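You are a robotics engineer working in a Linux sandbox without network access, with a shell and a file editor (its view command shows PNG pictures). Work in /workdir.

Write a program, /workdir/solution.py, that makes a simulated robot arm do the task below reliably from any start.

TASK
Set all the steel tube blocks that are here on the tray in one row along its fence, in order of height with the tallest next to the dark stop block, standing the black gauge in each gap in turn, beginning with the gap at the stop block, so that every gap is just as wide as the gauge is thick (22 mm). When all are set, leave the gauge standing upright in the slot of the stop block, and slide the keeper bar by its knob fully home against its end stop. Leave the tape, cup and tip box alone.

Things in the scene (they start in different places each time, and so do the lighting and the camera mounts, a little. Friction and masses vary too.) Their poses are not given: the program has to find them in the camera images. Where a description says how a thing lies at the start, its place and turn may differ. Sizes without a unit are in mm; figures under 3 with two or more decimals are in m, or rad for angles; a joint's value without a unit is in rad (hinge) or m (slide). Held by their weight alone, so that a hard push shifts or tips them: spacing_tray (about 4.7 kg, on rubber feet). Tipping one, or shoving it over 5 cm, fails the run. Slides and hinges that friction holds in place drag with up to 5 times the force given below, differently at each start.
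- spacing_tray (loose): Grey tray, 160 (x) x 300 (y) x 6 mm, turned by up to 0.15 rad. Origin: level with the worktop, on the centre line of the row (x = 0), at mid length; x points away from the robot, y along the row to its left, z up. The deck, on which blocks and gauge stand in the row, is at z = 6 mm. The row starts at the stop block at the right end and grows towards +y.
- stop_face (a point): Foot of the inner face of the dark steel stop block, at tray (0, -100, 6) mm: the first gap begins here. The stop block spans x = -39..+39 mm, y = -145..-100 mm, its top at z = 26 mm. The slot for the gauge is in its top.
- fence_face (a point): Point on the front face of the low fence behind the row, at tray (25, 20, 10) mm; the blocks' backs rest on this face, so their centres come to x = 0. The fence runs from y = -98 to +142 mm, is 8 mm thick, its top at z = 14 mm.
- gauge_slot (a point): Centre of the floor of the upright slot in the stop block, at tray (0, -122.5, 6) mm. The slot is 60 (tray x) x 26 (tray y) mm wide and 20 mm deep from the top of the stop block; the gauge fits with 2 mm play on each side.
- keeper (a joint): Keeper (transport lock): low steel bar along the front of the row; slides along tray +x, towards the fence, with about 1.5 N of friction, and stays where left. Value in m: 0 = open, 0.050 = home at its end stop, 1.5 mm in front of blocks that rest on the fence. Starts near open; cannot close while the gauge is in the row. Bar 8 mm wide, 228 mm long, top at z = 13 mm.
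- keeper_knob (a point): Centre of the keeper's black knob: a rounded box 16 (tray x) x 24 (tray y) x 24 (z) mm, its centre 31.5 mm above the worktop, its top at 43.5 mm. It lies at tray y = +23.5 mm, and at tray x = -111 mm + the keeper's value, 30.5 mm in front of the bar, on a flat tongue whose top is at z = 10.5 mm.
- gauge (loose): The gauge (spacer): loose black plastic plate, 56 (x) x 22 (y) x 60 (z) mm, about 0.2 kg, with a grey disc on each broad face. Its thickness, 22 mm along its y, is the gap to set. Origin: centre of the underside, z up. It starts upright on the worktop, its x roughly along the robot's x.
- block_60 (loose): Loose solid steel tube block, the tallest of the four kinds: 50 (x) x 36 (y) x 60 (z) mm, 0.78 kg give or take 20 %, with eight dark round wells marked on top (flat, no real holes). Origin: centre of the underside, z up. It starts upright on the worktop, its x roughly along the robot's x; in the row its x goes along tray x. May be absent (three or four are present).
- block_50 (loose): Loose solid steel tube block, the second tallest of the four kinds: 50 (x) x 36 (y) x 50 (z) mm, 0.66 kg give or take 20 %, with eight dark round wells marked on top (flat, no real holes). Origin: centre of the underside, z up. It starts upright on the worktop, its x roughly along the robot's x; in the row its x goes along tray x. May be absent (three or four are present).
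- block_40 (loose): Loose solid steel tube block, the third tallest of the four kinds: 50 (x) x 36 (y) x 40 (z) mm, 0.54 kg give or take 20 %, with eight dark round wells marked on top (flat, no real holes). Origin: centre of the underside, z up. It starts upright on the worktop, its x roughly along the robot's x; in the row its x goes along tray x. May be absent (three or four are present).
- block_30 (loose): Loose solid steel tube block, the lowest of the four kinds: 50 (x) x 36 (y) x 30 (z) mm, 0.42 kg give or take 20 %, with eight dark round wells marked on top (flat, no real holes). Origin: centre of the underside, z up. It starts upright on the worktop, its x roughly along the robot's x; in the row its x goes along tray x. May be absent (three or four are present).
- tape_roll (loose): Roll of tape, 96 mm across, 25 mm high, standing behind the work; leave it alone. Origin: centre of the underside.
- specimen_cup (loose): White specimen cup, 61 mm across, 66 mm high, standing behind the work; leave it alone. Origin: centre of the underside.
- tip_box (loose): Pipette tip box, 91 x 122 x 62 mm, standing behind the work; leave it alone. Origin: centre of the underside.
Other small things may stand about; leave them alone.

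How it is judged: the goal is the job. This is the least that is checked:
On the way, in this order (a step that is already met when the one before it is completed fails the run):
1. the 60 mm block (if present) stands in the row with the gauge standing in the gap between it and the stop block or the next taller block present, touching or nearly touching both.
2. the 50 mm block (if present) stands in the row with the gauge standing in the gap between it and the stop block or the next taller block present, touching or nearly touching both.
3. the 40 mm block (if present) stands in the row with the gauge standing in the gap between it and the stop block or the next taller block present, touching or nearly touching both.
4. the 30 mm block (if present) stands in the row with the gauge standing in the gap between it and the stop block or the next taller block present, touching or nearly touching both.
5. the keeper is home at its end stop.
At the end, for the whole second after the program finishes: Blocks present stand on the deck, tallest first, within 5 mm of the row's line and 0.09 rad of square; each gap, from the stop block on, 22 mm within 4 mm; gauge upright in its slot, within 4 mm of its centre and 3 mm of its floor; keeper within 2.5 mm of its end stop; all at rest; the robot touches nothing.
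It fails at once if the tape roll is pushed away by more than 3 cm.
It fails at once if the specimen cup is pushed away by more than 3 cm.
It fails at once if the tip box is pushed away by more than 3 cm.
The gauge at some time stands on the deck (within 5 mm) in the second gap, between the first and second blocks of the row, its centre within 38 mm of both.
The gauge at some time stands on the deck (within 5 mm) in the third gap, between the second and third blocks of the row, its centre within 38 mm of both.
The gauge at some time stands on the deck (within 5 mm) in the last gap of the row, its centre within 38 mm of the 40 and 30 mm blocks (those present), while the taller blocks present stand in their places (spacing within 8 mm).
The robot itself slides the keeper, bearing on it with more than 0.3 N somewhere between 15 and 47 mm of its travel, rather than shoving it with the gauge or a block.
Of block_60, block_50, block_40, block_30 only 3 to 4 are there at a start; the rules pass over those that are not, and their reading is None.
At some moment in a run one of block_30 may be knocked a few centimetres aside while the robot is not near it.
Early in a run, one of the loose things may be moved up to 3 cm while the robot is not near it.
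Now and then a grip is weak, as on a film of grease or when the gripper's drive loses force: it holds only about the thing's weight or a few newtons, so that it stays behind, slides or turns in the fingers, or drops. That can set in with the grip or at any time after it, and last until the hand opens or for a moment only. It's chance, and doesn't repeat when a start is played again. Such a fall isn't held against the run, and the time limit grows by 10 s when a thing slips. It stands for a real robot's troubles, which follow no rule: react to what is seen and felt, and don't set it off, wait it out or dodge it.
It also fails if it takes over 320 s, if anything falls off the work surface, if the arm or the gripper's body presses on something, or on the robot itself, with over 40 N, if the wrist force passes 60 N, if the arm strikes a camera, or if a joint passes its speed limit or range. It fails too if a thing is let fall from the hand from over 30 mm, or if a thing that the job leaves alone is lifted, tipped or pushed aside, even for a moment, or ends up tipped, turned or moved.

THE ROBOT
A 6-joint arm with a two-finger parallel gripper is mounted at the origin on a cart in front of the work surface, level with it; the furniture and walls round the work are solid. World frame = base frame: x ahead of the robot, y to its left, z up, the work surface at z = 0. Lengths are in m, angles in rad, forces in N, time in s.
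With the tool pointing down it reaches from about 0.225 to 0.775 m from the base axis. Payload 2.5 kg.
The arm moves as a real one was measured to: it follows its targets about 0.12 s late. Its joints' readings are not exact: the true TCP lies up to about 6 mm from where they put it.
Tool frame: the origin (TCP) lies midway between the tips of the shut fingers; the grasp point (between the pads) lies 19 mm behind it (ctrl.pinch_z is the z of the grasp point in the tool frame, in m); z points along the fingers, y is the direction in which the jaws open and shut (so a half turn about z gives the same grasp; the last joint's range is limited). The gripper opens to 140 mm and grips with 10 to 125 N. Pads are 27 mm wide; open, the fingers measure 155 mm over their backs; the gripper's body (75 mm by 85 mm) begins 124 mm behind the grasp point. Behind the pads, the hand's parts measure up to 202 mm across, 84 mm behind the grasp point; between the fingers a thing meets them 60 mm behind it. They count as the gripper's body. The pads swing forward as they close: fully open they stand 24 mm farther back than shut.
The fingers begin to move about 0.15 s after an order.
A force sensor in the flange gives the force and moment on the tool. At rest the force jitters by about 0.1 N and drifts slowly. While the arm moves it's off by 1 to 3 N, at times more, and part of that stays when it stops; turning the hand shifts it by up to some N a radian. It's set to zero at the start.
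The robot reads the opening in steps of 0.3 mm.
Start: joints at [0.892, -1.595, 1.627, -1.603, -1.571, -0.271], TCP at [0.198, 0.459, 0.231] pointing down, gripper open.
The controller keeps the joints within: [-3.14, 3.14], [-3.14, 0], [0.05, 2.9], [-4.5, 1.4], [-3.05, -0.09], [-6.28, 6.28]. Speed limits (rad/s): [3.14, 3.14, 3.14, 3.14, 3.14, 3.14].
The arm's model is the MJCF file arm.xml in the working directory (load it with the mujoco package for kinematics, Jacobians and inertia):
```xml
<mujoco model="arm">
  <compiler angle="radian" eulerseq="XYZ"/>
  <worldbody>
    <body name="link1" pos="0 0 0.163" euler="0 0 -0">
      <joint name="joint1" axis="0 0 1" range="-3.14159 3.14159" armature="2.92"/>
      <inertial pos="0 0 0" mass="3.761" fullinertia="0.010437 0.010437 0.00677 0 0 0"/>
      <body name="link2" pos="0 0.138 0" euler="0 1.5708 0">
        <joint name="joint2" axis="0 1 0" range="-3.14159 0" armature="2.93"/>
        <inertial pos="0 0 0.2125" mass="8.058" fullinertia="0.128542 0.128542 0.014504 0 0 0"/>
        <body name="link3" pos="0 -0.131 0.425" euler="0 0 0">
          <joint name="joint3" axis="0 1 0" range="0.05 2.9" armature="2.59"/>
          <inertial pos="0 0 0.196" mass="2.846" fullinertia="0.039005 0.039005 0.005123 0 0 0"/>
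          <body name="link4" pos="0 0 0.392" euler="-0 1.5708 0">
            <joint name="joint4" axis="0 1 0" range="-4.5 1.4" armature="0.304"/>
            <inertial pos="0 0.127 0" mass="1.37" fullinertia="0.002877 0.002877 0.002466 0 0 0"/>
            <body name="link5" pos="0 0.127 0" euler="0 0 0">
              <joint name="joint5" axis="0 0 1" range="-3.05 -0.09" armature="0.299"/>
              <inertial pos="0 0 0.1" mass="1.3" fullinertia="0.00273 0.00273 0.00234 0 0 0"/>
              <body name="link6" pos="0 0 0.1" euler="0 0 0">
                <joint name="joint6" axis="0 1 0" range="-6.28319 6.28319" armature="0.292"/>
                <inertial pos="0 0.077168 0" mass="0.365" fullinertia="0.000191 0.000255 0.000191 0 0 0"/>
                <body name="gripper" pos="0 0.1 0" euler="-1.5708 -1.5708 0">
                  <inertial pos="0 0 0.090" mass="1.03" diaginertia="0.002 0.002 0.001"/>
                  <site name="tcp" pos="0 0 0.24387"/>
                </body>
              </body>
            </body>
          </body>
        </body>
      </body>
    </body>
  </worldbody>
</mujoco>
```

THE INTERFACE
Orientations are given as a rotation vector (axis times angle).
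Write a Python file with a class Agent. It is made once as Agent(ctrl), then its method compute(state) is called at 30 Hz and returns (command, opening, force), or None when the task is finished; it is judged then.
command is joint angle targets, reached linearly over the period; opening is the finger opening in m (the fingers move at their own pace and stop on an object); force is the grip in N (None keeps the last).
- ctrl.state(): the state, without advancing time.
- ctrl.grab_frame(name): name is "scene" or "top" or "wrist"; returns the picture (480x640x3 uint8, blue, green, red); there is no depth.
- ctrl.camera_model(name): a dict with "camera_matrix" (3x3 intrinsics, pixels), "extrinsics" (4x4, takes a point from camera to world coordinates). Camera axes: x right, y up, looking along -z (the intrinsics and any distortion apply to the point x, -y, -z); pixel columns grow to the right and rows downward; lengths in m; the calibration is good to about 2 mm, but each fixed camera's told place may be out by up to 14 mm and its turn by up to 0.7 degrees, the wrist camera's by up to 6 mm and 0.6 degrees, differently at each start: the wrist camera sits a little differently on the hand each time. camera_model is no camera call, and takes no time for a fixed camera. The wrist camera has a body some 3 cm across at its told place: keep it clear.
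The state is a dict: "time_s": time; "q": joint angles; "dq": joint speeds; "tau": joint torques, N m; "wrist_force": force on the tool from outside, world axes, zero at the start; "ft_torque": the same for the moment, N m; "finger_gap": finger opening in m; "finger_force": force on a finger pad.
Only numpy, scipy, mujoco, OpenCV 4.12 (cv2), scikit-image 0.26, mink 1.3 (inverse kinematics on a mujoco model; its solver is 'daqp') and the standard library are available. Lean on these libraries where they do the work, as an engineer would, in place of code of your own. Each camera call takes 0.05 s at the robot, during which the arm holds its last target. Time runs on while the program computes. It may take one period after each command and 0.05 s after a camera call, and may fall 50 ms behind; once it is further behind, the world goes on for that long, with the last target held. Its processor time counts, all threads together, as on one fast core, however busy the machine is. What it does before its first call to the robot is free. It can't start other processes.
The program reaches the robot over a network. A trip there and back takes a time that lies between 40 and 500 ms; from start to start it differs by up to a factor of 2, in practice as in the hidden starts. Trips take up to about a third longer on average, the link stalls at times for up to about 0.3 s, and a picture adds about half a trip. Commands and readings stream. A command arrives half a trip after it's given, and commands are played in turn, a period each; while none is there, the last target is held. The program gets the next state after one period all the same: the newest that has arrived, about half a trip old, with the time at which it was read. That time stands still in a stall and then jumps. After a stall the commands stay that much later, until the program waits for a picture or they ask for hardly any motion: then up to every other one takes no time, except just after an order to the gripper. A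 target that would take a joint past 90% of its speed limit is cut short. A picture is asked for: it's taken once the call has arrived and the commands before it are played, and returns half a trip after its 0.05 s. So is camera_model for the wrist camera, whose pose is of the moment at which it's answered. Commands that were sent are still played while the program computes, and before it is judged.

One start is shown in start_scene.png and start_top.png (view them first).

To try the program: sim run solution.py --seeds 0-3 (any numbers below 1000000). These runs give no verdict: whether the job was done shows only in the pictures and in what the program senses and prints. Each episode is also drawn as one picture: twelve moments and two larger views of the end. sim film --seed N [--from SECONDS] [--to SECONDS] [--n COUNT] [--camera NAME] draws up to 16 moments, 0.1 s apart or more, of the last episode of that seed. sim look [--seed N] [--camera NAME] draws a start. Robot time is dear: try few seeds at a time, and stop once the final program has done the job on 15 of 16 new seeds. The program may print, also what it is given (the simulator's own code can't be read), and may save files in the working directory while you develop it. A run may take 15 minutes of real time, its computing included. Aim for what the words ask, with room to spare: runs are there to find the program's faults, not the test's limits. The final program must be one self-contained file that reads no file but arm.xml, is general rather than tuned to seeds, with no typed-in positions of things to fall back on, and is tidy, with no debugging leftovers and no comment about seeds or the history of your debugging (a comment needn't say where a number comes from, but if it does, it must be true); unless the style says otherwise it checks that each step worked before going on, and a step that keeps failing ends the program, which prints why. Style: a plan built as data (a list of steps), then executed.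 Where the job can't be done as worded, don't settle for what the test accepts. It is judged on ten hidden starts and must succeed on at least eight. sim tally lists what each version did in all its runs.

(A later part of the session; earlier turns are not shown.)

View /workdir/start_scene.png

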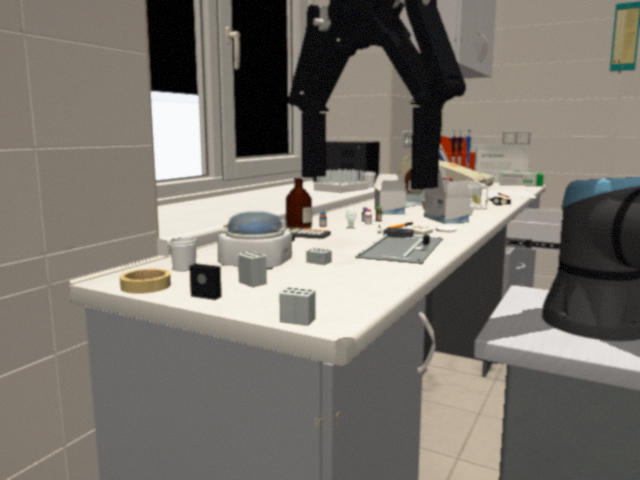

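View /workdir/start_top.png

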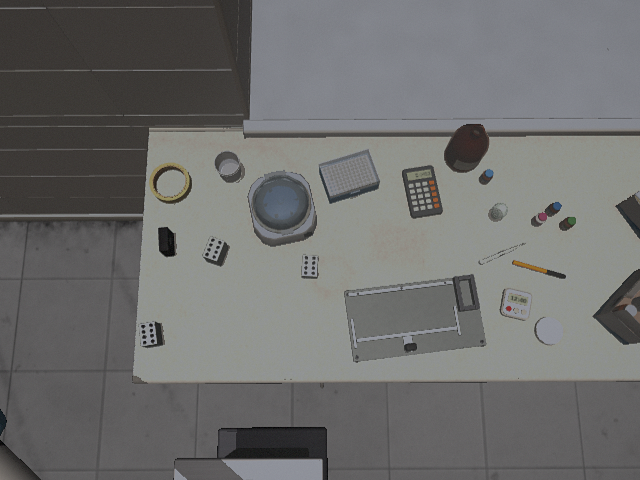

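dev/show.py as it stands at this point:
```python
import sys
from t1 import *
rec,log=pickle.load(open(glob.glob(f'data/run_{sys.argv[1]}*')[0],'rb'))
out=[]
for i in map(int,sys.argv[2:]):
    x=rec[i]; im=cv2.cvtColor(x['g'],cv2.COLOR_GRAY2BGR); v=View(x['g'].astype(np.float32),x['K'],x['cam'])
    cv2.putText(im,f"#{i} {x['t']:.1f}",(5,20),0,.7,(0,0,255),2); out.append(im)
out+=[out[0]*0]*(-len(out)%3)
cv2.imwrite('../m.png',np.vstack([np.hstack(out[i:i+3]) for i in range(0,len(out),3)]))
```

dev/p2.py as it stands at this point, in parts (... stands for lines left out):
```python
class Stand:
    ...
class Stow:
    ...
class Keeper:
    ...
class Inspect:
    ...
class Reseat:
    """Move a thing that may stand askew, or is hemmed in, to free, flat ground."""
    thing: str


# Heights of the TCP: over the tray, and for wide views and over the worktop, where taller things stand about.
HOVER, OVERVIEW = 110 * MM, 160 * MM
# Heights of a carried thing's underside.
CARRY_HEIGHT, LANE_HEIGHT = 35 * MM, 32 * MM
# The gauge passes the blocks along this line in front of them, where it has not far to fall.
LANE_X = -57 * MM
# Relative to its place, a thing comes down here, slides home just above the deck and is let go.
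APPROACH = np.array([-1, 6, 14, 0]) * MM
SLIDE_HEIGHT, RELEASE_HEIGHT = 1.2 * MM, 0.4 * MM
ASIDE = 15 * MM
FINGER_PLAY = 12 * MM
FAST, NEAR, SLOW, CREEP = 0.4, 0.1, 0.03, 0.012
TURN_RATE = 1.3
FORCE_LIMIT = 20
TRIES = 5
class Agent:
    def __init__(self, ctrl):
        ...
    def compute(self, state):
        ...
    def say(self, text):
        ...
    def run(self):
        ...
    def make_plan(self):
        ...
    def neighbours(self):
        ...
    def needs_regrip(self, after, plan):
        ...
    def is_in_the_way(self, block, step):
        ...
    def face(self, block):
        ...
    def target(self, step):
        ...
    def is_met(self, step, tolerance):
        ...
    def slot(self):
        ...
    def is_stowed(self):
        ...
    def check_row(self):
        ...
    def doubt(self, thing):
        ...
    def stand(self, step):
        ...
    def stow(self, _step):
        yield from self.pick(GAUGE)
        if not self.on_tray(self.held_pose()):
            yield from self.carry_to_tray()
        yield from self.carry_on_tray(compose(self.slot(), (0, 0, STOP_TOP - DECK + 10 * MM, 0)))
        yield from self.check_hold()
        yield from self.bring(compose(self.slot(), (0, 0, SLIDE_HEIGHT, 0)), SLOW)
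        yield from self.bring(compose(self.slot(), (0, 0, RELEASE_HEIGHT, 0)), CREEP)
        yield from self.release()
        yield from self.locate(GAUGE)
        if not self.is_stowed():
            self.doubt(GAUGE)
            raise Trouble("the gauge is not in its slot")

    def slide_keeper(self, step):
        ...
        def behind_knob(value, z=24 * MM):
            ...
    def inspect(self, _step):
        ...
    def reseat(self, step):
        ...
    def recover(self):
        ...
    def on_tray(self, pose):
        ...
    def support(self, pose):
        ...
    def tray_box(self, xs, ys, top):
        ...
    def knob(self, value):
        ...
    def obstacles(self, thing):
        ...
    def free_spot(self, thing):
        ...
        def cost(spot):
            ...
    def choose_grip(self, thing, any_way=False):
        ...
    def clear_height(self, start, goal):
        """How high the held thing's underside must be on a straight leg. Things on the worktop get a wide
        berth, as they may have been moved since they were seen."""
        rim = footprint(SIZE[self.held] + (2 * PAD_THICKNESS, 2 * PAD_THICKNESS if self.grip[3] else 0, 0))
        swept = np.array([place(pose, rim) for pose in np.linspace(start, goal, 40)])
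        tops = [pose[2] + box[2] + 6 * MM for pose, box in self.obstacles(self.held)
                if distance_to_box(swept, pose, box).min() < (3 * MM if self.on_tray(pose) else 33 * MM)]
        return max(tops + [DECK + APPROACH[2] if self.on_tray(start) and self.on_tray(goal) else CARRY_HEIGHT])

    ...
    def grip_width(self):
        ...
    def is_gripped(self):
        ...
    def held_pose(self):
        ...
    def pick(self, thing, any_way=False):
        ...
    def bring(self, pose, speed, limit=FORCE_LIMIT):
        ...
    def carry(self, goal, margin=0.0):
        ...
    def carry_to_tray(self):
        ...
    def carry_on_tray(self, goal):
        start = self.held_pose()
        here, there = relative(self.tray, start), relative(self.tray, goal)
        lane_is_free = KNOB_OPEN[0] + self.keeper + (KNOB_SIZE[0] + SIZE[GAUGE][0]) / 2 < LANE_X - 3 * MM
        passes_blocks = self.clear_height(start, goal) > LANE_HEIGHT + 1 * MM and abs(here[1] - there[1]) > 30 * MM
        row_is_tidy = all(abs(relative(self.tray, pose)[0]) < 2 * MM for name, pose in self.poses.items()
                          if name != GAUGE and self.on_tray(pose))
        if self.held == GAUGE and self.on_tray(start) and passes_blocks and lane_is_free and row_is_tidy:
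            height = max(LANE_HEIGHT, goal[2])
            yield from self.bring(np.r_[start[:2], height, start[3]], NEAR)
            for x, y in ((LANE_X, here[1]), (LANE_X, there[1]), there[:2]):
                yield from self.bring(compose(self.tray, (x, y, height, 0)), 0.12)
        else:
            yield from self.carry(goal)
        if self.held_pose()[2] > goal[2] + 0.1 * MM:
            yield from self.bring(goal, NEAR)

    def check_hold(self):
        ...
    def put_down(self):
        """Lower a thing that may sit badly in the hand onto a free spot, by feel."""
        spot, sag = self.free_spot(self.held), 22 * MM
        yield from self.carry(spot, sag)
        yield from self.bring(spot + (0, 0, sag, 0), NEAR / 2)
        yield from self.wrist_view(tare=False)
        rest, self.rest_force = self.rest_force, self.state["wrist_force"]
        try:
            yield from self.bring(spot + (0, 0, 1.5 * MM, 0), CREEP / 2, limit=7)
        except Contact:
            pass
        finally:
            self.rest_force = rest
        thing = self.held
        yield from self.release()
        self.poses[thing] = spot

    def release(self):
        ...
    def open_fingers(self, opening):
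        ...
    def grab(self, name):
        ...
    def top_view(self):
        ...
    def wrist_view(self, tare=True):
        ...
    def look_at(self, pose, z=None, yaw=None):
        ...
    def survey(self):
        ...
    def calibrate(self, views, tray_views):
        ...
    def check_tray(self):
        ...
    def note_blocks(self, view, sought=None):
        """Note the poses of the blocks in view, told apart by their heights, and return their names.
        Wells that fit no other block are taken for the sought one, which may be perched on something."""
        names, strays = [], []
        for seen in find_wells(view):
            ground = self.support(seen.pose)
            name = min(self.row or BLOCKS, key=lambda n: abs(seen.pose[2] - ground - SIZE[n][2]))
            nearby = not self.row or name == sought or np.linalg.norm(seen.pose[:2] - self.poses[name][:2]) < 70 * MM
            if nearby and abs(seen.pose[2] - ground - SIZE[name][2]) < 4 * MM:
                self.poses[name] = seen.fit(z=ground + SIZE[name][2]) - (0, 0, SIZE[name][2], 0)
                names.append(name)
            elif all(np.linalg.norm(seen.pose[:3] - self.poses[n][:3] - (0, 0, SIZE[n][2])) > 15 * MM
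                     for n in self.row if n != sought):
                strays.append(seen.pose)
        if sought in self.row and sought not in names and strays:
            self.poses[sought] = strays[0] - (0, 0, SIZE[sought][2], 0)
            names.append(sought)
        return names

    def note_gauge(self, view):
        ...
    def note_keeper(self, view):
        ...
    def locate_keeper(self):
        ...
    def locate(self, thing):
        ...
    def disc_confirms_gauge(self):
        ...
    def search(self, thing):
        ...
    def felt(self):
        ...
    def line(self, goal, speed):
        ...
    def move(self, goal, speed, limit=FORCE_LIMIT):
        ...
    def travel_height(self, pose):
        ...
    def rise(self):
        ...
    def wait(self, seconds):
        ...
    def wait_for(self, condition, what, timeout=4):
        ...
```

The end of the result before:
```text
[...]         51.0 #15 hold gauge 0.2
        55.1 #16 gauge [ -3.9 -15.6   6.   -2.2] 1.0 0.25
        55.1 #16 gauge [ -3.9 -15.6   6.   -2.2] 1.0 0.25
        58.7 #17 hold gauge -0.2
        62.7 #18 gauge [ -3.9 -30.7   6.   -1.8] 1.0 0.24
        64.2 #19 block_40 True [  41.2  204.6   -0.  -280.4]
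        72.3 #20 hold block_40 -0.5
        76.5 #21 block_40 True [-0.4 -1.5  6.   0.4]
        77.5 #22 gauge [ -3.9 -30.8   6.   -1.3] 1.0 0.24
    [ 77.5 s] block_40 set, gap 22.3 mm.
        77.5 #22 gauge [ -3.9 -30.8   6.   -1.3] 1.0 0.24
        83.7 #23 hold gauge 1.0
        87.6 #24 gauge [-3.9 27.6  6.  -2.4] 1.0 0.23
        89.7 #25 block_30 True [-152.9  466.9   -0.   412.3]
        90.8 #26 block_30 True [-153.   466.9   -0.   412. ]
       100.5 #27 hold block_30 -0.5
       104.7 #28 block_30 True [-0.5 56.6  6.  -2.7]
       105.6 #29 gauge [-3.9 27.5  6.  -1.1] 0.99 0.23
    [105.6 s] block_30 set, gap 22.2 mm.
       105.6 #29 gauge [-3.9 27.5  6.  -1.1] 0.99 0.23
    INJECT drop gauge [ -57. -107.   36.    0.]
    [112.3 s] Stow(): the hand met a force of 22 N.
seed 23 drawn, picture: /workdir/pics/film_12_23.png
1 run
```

```bash
cd /workdir; sim film --seed 23 --from 111.4 --to 112.5 --n 12 --camera wrist; sim film --seed 21 --from 80.2 --to 81.7 --n 16 --camera wrist; cd dev; python show.py 2241031 16 17 18 19 25 26; ls ../pics | tail -n 30 | grep film
```

View /workdir/m.png

```text
picture: /workdir/pics/part_0_23.png
picture: /workdir/pics/part_1_21.png
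```

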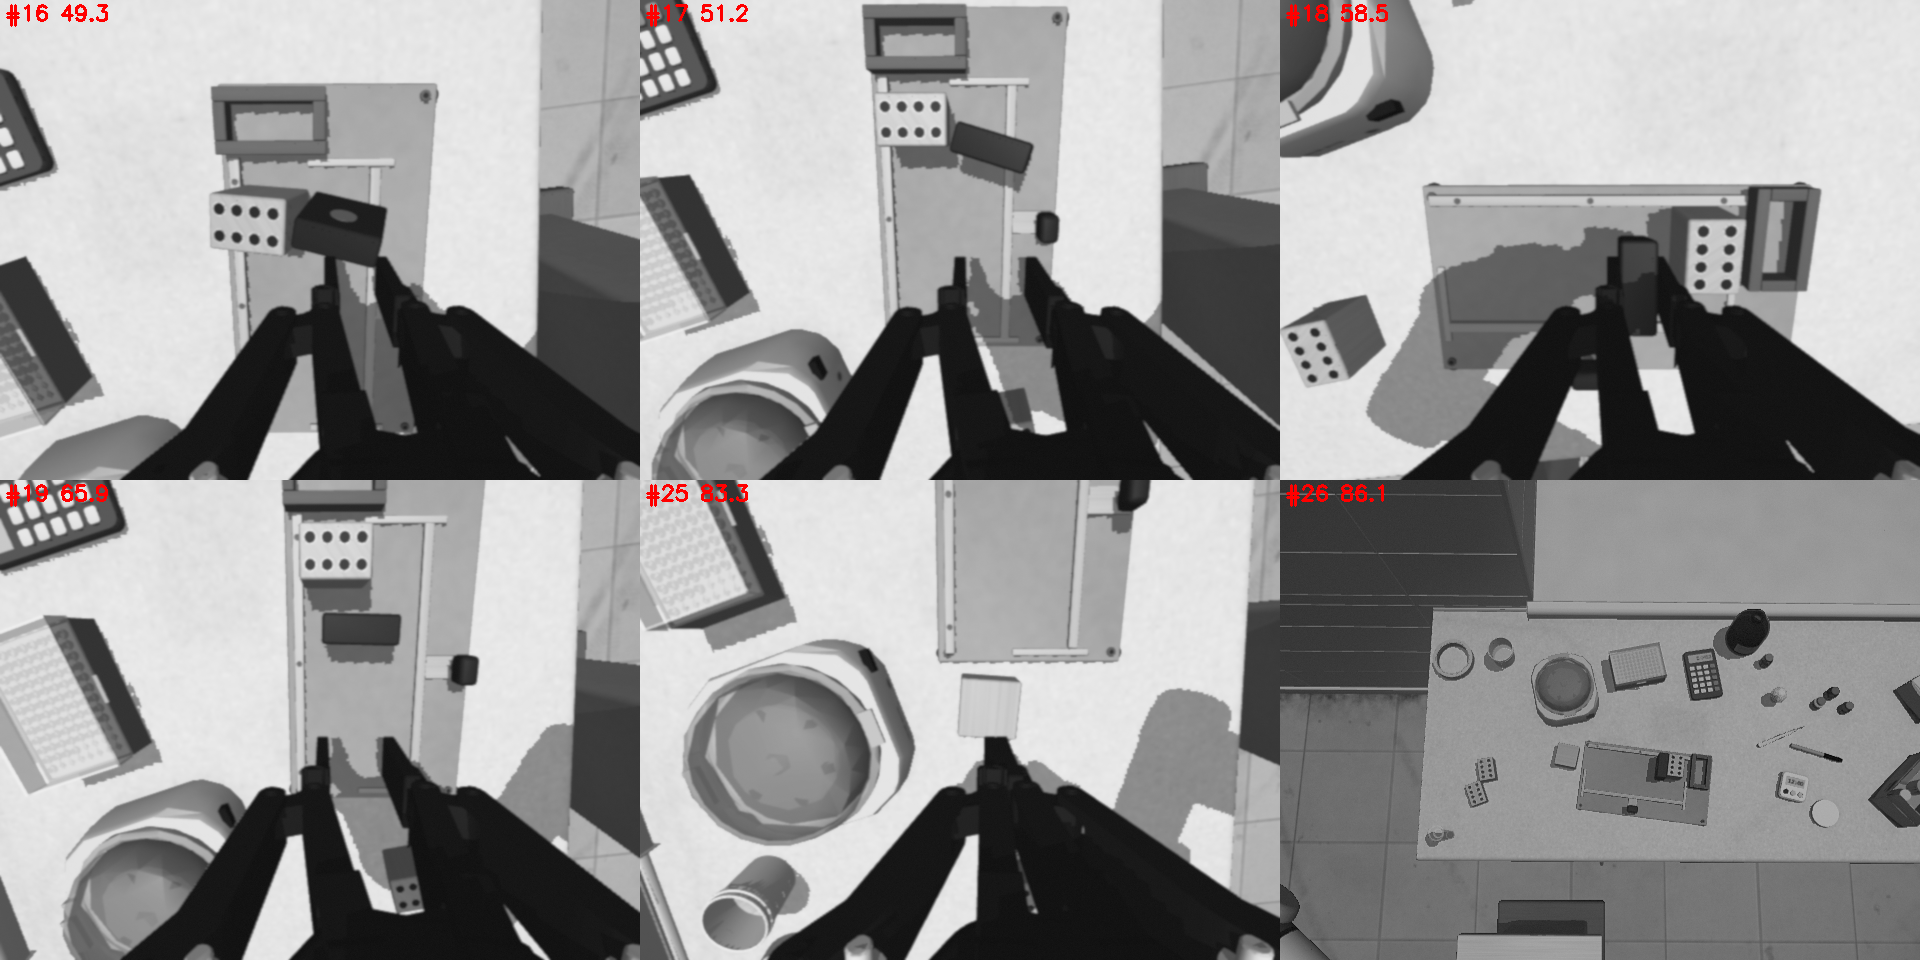

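View /workdir/pics/part_0_23.png

View /workdir/pics/part_1_21.png

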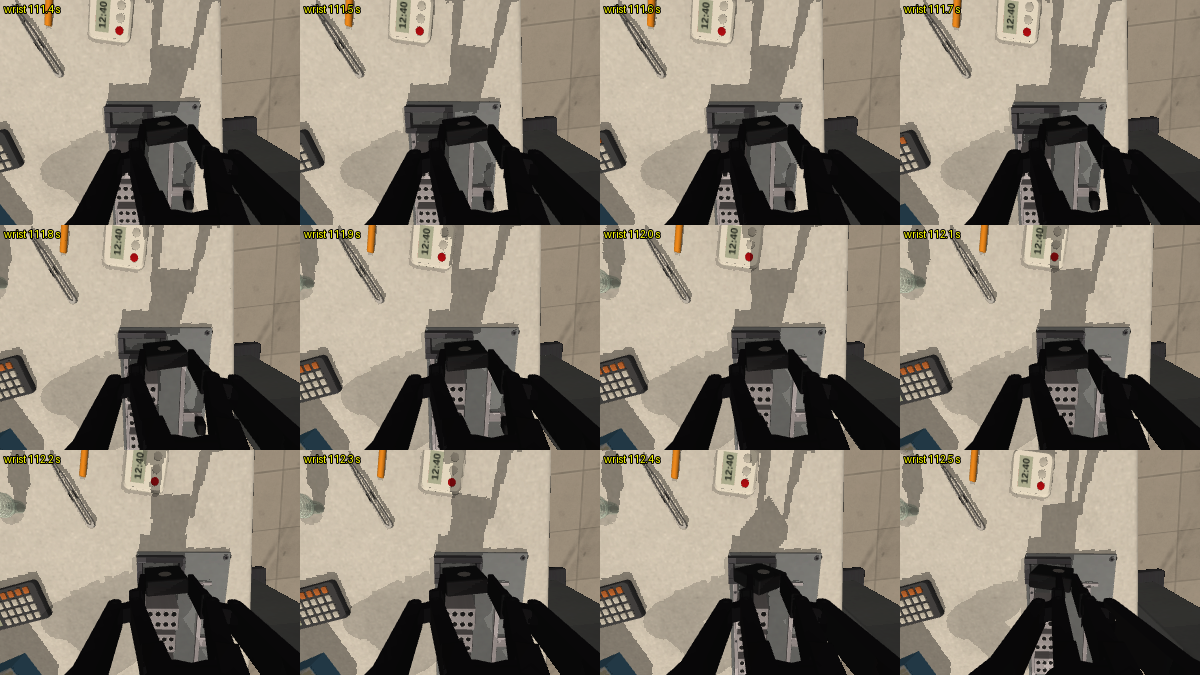

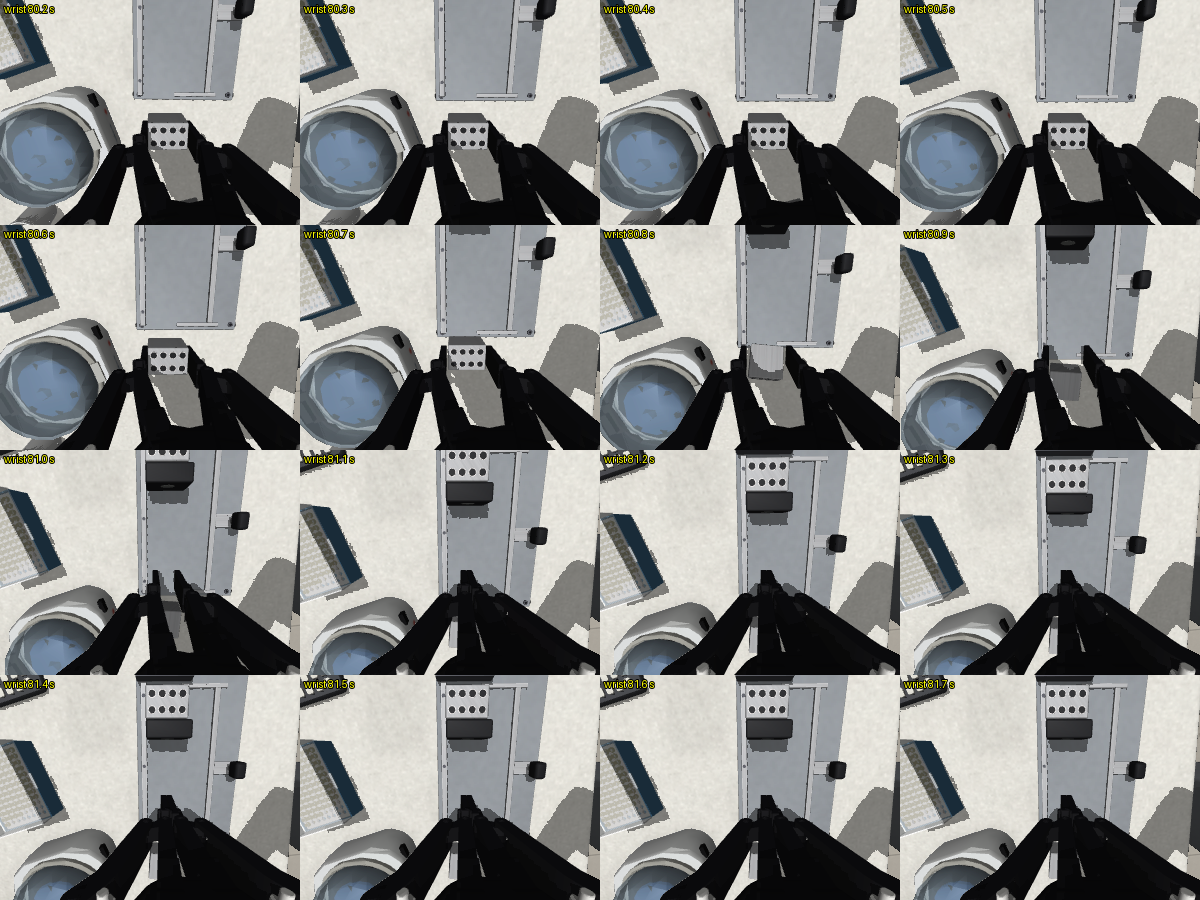

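```bash
cd /workdir/dev; python - <<'E'
def sub(s,a,b):
    assert s.count(a)==1,(s.count(a),a); return s.replace(a,b)
s=open('p2.py').read()
s=sub(s,"""# Heights of a carried thing's underside.
CARRY_HEIGHT, LANE_HEIGHT = 35 * MM, 32 * MM
""","""# The usual height of a carried thing's underside, and how far it may sag in the fingers without falling.
CARRY_HEIGHT, SAG = 35 * MM, 22 * MM
""")
s=sub(s,"STOP_TOP - DECK + 10 * MM","STOP_TOP - DECK + SAG")
s=sub(s,"> LANE_HEIGHT + 1 * MM and","> CARRY_HEIGHT and")
s=sub(s,"""            height = max(LANE_HEIGHT, goal[2])
            yield from self.bring(np.r_[start[:2], height, start[3]], NEAR)
            for x, y in ((LANE_X, here[1]), (LANE_X, there[1]), there[:2]):
                yield from self.bring(compose(self.tray, (x, y, height, 0)), 0.12)
""","""            height = max(CARRY_HEIGHT, goal[2])
            yield from self.bring(np.r_[start[:2], CARRY_HEIGHT, start[3]], NEAR)
            for waypoint in ((LANE_X, here[1], CARRY_HEIGHT), (LANE_X, there[1], height), (*there[:2], height)):
                yield from self.bring(compose(self.tray, (*waypoint, 0)), 0.12)
""")
s=sub(s,"pose[2] + box[2] + 6 * MM for","pose[2] + box[2] + SAG / 2 for")
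s=sub(s,"""        spot, sag = self.free_spot(self.held), 22 * MM
        yield from self.carry(spot, sag)
        yield from self.bring(spot + (0, 0, sag, 0), NEAR / 2)""","""        spot = self.free_spot(self.held)
        yield from self.carry(spot, margin=SAG / 2)
        yield from self.bring(spot + (0, 0, SAG, 0), NEAR / 2)""")
s=sub(s,"self.poses[name][:2]) < 70 * MM","self.poses[name][:2]) < 100 * MM")
open('p2.py','w').write(s)
E
cd ..; cat > mk.sh <<'E'
(cat dev/p1.py dev/p2.py dev/tail.py; echo "$2"; cat dev/inj.py) > dev/$1.py
E
sh mk.sh injA "DROPS=[('block_60',lambda x,y,z,s:x>-9 and 40<y<70),('gauge',lambda x,y,z,s:x<-50 and -10<y<10 and len(s.gauged)==2)];KNOCKS=[(True,0,.02)]"
sh mk.sh injB "DROPS=[('gauge',lambda x,y,z,s:x<-50 and y<-20 and len(s.gauged)==len(s.row))];KNOCKS=[(False,-.02,-.012)]"
(sim run dev/injA.py --seeds 21 > outA.txt; sim run dev/injB.py --seeds 23 > outB.txt); grep -v ' grip \| release \| push ' outA.txt outB.txt -h
```

```text
seed 21: ran (258.32 s, 2.19 s of it while the program computed)
  peaks (forces smoothed over 0.04 s; joint_speed as a share of its limit): {'wrist_N': 14.68, 'joint_speed': 0.49}
  printed:
    tag 2244295_2605
        10.4 #6 cal [3, 3, 3, 3, 3] [ 0.  49.8 59.7 39.3 29.7] [ 0.   4.5  2.9 -4.6 -0.8  4.3] [-0.8  0.7  1.4] [ 527. -265.    0. -128.]
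        10.4 #6 knob 0.78 4.9
    [ 10.4 s] Found block_60, block_50, block_40, block_30.
        12.8 #7 gauge [ 68.5 420.4  -0.  176.9] 0.03 0.64
        13.7 #8 gauge [ 65.2 401.4  -0.  176.5] 1.0 0.29
        25.0 #10 hold gauge -3.3
        28.7 #11 gauge [ -3.5 -88.9   6.   -1.5] 1.0 0.29
        30.6 #12 block_60 True [-49.3 293.6  -0.  -69.5]
    INJECT drop block_60 [-3. 63. 61.  0.]
    [ 36.8 s] Stand(thing='block_60', after=None, slack=0.0): block_60 is not between the fingers.
        38.8 #14 block_60 True [-20.5  31.9   6.  -58.5]
        39.9 #15 gauge [ -3.5 -88.9   6.   -1.5] 0.99 0.28
        41.1 #16 block_60 True [-20.5  31.9   6.  -58.9]
        51.1 #18 block_60 True [-12.7  30.3   6.    0.5]
        51.1 #18 block_60 True [-12.7  30.3   6.    0.5]
        56.8 #19 hold block_60 -0.3
        60.7 #20 block_60 True [ -0.4 -59.8   6.   -0.4]
        61.6 #21 gauge [ -3.5 -88.9   6.   -0.9] 0.99 0.28
    [ 61.6 s] block_60 set, gap 22.1 mm.
        61.6 #21 gauge [ -3.5 -88.9   6.   -0.9] 0.99 0.28
        68.2 #22 hold gauge 1.0
        72.1 #23 gauge [ -3.9 -15.7   6.   -0.2] 1.0 0.29
        72.1 #23 gauge [ -3.9 -15.7   6.   -0.2] 1.0 0.29
        76.0 #24 hold gauge -2.2
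        79.8 #25 gauge [ -3.3 -30.8   6.   -0.7] 0.93 0.29
        81.3 #26 block_50 True [-79.3 222.   -0.  209.2]
        89.4 #27 hold block_50 -0.7
        93.4 #28 block_50 True [-0.5 -1.5  6.   0.3]
        94.2 #29 gauge [ -3.3 -30.5   6.   -2.6] 0.74 0.29
    [ 94.2 s] block_50 set, gap 22.3 mm.
        94.2 #29 gauge [ -3.3 -30.5   6.   -2.6] 0.74 0.29
    INJECT drop gauge [-57.  -8.  35.   0.]
    [ 98.7 s] Stand(thing='gauge', after='block_50', slack=0.0): gauge is not between the fingers.
       100.6 #31 gauge [ -53.1   17.8    6.  -154.9] 0.05 0.62
       100.6 #31 gauge [-53.8   5.5  13.  -59.9] 0.25 0.38
       101.5 #32 gauge [-53.9   4.2   6.  -82.3] 0.86 0.37
       101.5 #32 gauge [-53.9   4.2   6.  -82.3] 0.86 0.37
       116.0 #34 gauge [-19.4  50.8   6.   -8.9] 0.99 0.35
       116.7 #35 gauge [-19.4  50.7   6.  -10.1] 0.99 0.38
       120.7 #36 hold gauge 0.5
       124.6 #37 gauge [-3.8 27.5  6.  -3.2] 1.0 0.29
       126.3 #38 block_40 True [-59.8 363.8  -0.  308.5]
       134.9 #39 hold block_40 -0.8
       139.0 #40 block_40 True [-0.4 56.7  6.   0.6]
       139.9 #41 gauge [-3.9 27.4  6.   0.9] 0.99 0.29
    [139.9 s] block_40 set, gap 22.3 mm.
       139.9 #41 gauge [-3.9 27.4  6.   0.9] 0.99 0.29
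       146.2 #42 hold gauge 0.7
       150.1 #43 gauge [-3.8 85.8  6.  -2.7] 1.0 0.29
       151.7 #44 block_30 True [-116.9  379.5   -0.   488.5]
       160.3 #45 hold block_30 -0.8
       164.4 #46 block_30 True [ -0.4 114.7   6.   -0.4]
       165.2 #47 gauge [-3.8 85.6  6.  -0.2] 1.0 0.29
    [165.2 s] block_30 set, gap 22.0 mm.
       165.2 #47 gauge [-3.8 85.6  6.  -0.2] 1.0 0.29
       172.4 #48 hold gauge 1.0
       176.7 #49 gauge [   0.7 -122.3    6.    -0.6] 0.99 0.28
       179.2 #51 knob 0.78 3.8
       189.1 #57 knob 0.81 49.8
    INJECT knock
       190.3 #58 block_30 True [ -0.4 114.8   6.    0.4]
       198.0 #60 block_30 True [ -0.8 134.8   6.   -1. ]
    [198.0 s] Inspect(): block_30 is out of place.
       200.0 #62 gauge [  -0.1 -122.5    6.    -1.9] 0.79 0.28
       201.3 #63 knob 0.72 49.8
       207.6 #64 knob 0.81 4.2
       208.9 #65 gauge [   0.7 -122.5    6.    -0.3] 0.99 0.28
       216.5 #66 hold gauge 1.5
       220.3 #67 gauge [-3.8 85.9  6.  -2.4] 1.0 0.29
       221.2 #68 block_30 True [ -0.8 134.8   6.   -1.1]
       226.9 #69 hold block_30 -0.5
       231.0 #70 block_30 True [ -0.4 114.7   6.    0.5]
       231.9 #71 gauge [-3.8 85.6  6.  -2.7] 0.99 0.29
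    [231.9 s] block_30 set, gap 22.0 mm.
       231.9 #71 gauge [-3.8 85.6  6.  -2.7] 0.99 0.29
       239.1 #72 hold gauge 1.0
       243.2 #73 gauge [   0.7 -122.4    6.    -0.2] 0.99 0.28
       245.8 #75 knob 0.78 3.7
       255.7 #81 knob 0.78 49.8
    [256.9 s] Done: the row is set, the gauge stowed and the keeper home.
seed 21 drawn, picture: /workdir/pics/film_13_21.png
1 run
seed 23: ran (241.25 s, 1.73 s of it while the program computed)
  peaks (forces smoothed over 0.04 s; joint_speed as a share of its limit): {'wrist_N': 28.45, 'joint_speed': 0.51}
  printed:
    tag 2246964_2628
        10.7 #6 cal [3, 3, 3, 3] [-0.  39.8 30.1 60.3] [ 0.   4.9  2.1 -4.1 -1.   3.8] [ 1.7 -0.3  4.2] [ 486. -325.   -0. -121.]
        10.7 #6 knob 0.3 7.6
    [ 10.7 s] Found block_60, block_40, block_30.
        13.2 #7 gauge [ -0.8 477.6   0.   66.2] 0.98 0.18
        24.9 #9 hold gauge 0.2
        28.8 #10 gauge [ -3.7 -89.    6.    1.8] 0.99 0.24
        31.0 #11 block_60 True [ -78.   397.     0.  -229.1]
    [ 34.7 s] Stand(thing='block_60', after=None, slack=0.0): block_60 is not between the fingers.
        37.2 #13 block_60 True [ -78.   397.1    0.  -230. ]
        39.5 #14 gauge [ -3.7 -89.1   6.   -0.3] 1.0 0.23
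        41.7 #15 block_60 True [ -78.1  397.3    0.  -230.7]
        51.2 #16 hold block_60 -0.6
        55.2 #17 block_60 True [ -0.5 -59.8   6.    0.4]
        56.1 #18 gauge [ -3.7 -88.8   6.    2.1] 0.96 0.26
    [ 56.1 s] block_60 set, gap 22.2 mm.
        56.1 #18 gauge [ -3.7 -88.8   6.    2.1] 0.96 0.26
        62.6 #19 hold gauge 0.2
        66.7 #20 gauge [ -3.9 -15.6   6.   -3.3] 1.0 0.25
        66.7 #20 gauge [ -3.9 -15.6   6.   -3.3] 1.0 0.25
        70.6 #21 hold gauge -0.0
        74.7 #22 gauge [ -3.9 -30.7   6.    0.5] 1.0 0.24
        76.2 #23 block_40 True [  41.1  204.7    0.  -279.9]
        84.1 #24 hold block_40 -0.3
        88.3 #25 block_40 True [-0.3 -1.6  6.  -0.9]
        89.2 #26 gauge [ -3.8 -30.7   6.   -2.1] 0.99 0.24
    [ 89.2 s] block_40 set, gap 22.2 mm.
        89.2 #26 gauge [ -3.8 -30.7   6.   -2.1] 0.99 0.24
        95.6 #27 hold gauge 0.5
        99.6 #28 gauge [-3.9 27.6  6.   0.4] 0.99 0.23
       101.7 #29 block_30 True [-153.1  467.     0.   412.2]
       111.2 #30 hold block_30 -0.6
       115.5 #31 block_30 True [-0.5 56.6  6.  -1.9]
       116.3 #32 gauge [-3.9 27.4  6.  -0.9] 0.97 0.23
    [116.3 s] block_30 set, gap 22.3 mm.
       116.3 #32 gauge [-3.9 27.4  6.  -0.9] 0.97 0.23
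    INJECT drop gauge [-57. -24.  39.   0.]
    [121.2 s] Stow(): gauge is not between the fingers.
       123.4 #34 gauge [-53.5 -51.    6.   -4.2] 0.04 0.68
       123.4 #34 gauge [ -53.1  -39.2   13.  -137.2] 0.35 0.25
       124.4 #35 gauge [ -53.   -36.9    6.  -237.3] 0.86 0.26
       124.4 #35 gauge [ -53.   -36.9    6.  -237.3] 0.86 0.26
       138.9 #37 gauge [ -80.4 -123.5    6.   -29. ] 1.0 0.24
       139.7 #38 gauge [ -80.7 -123.5    6.   -29.3] 0.99 0.24
       144.4 #39 hold gauge 0.2
       148.6 #40 gauge [  -0.2 -122.4    6.    -0. ] 0.89 0.24
    INJECT knock
       150.0 #41 block_30 True [-0.5 56.6  6.  -0.6]
       157.5 #43 block_30 True [-21.   45.1   6.  193.7]
    [157.5 s] Inspect(): block_30 is out of place.
       159.4 #45 gauge [  -0.2 -122.5    6.     0.6] 0.86 0.24
       160.7 #46 block_30 True [-21.   45.1   6.  193.9]
       171.4 #48 block_30 True [-12.5  60.1   6.    0.4]
       171.4 #48 block_30 True [-12.5  60.1   6.    0.4]
    [174.9 s] Stand(thing='block_30', after='block_40', slack=0.015): block_30 is not between the fingers.
       177.3 #50 block_30 True [ 0.7 59.8  6.  -4.3]
       178.6 #51 gauge [   0.1 -122.6    6.    -1.4] 0.83 0.23
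       180.0 #52 block_30 True [ 0.7 59.8  6.  -5. ]
       185.8 #53 hold block_30 -0.2
       190.0 #54 block_30 True [-0.4 71.4  6.  -0.9]
       191.4 #55 gauge [  -0.1 -122.6    6.    -2.8] 0.88 0.24
       198.6 #56 hold gauge 0.7
       202.6 #57 gauge [-3.7 27.6  6.   1. ] 1.0 0.23
       203.5 #58 block_30 True [-0.4 71.5  6.  -0.8]
       209.3 #59 hold block_30 -0.2
       213.6 #60 block_30 True [-0.4 56.5  6.  -0.2]
       214.5 #61 gauge [-3.7 27.3  6.   0.2] 0.99 0.23
    [214.5 s] block_30 set, gap 22.2 mm.
       214.5 #61 gauge [-3.7 27.3  6.   0.2] 0.99 0.23
       221.2 #62 hold gauge 0.2
       225.5 #63 gauge [  -0.3 -122.4    6.    -3.5] 0.87 0.24
       228.0 #65 knob 0.8 7.7
       238.6 #72 knob 0.86 50.4
    [239.9 s] Done: the row is set, the gauge stowed and the keeper home.
seed 23 drawn, picture: /workdir/pics/film_14_23.png
1 run
```

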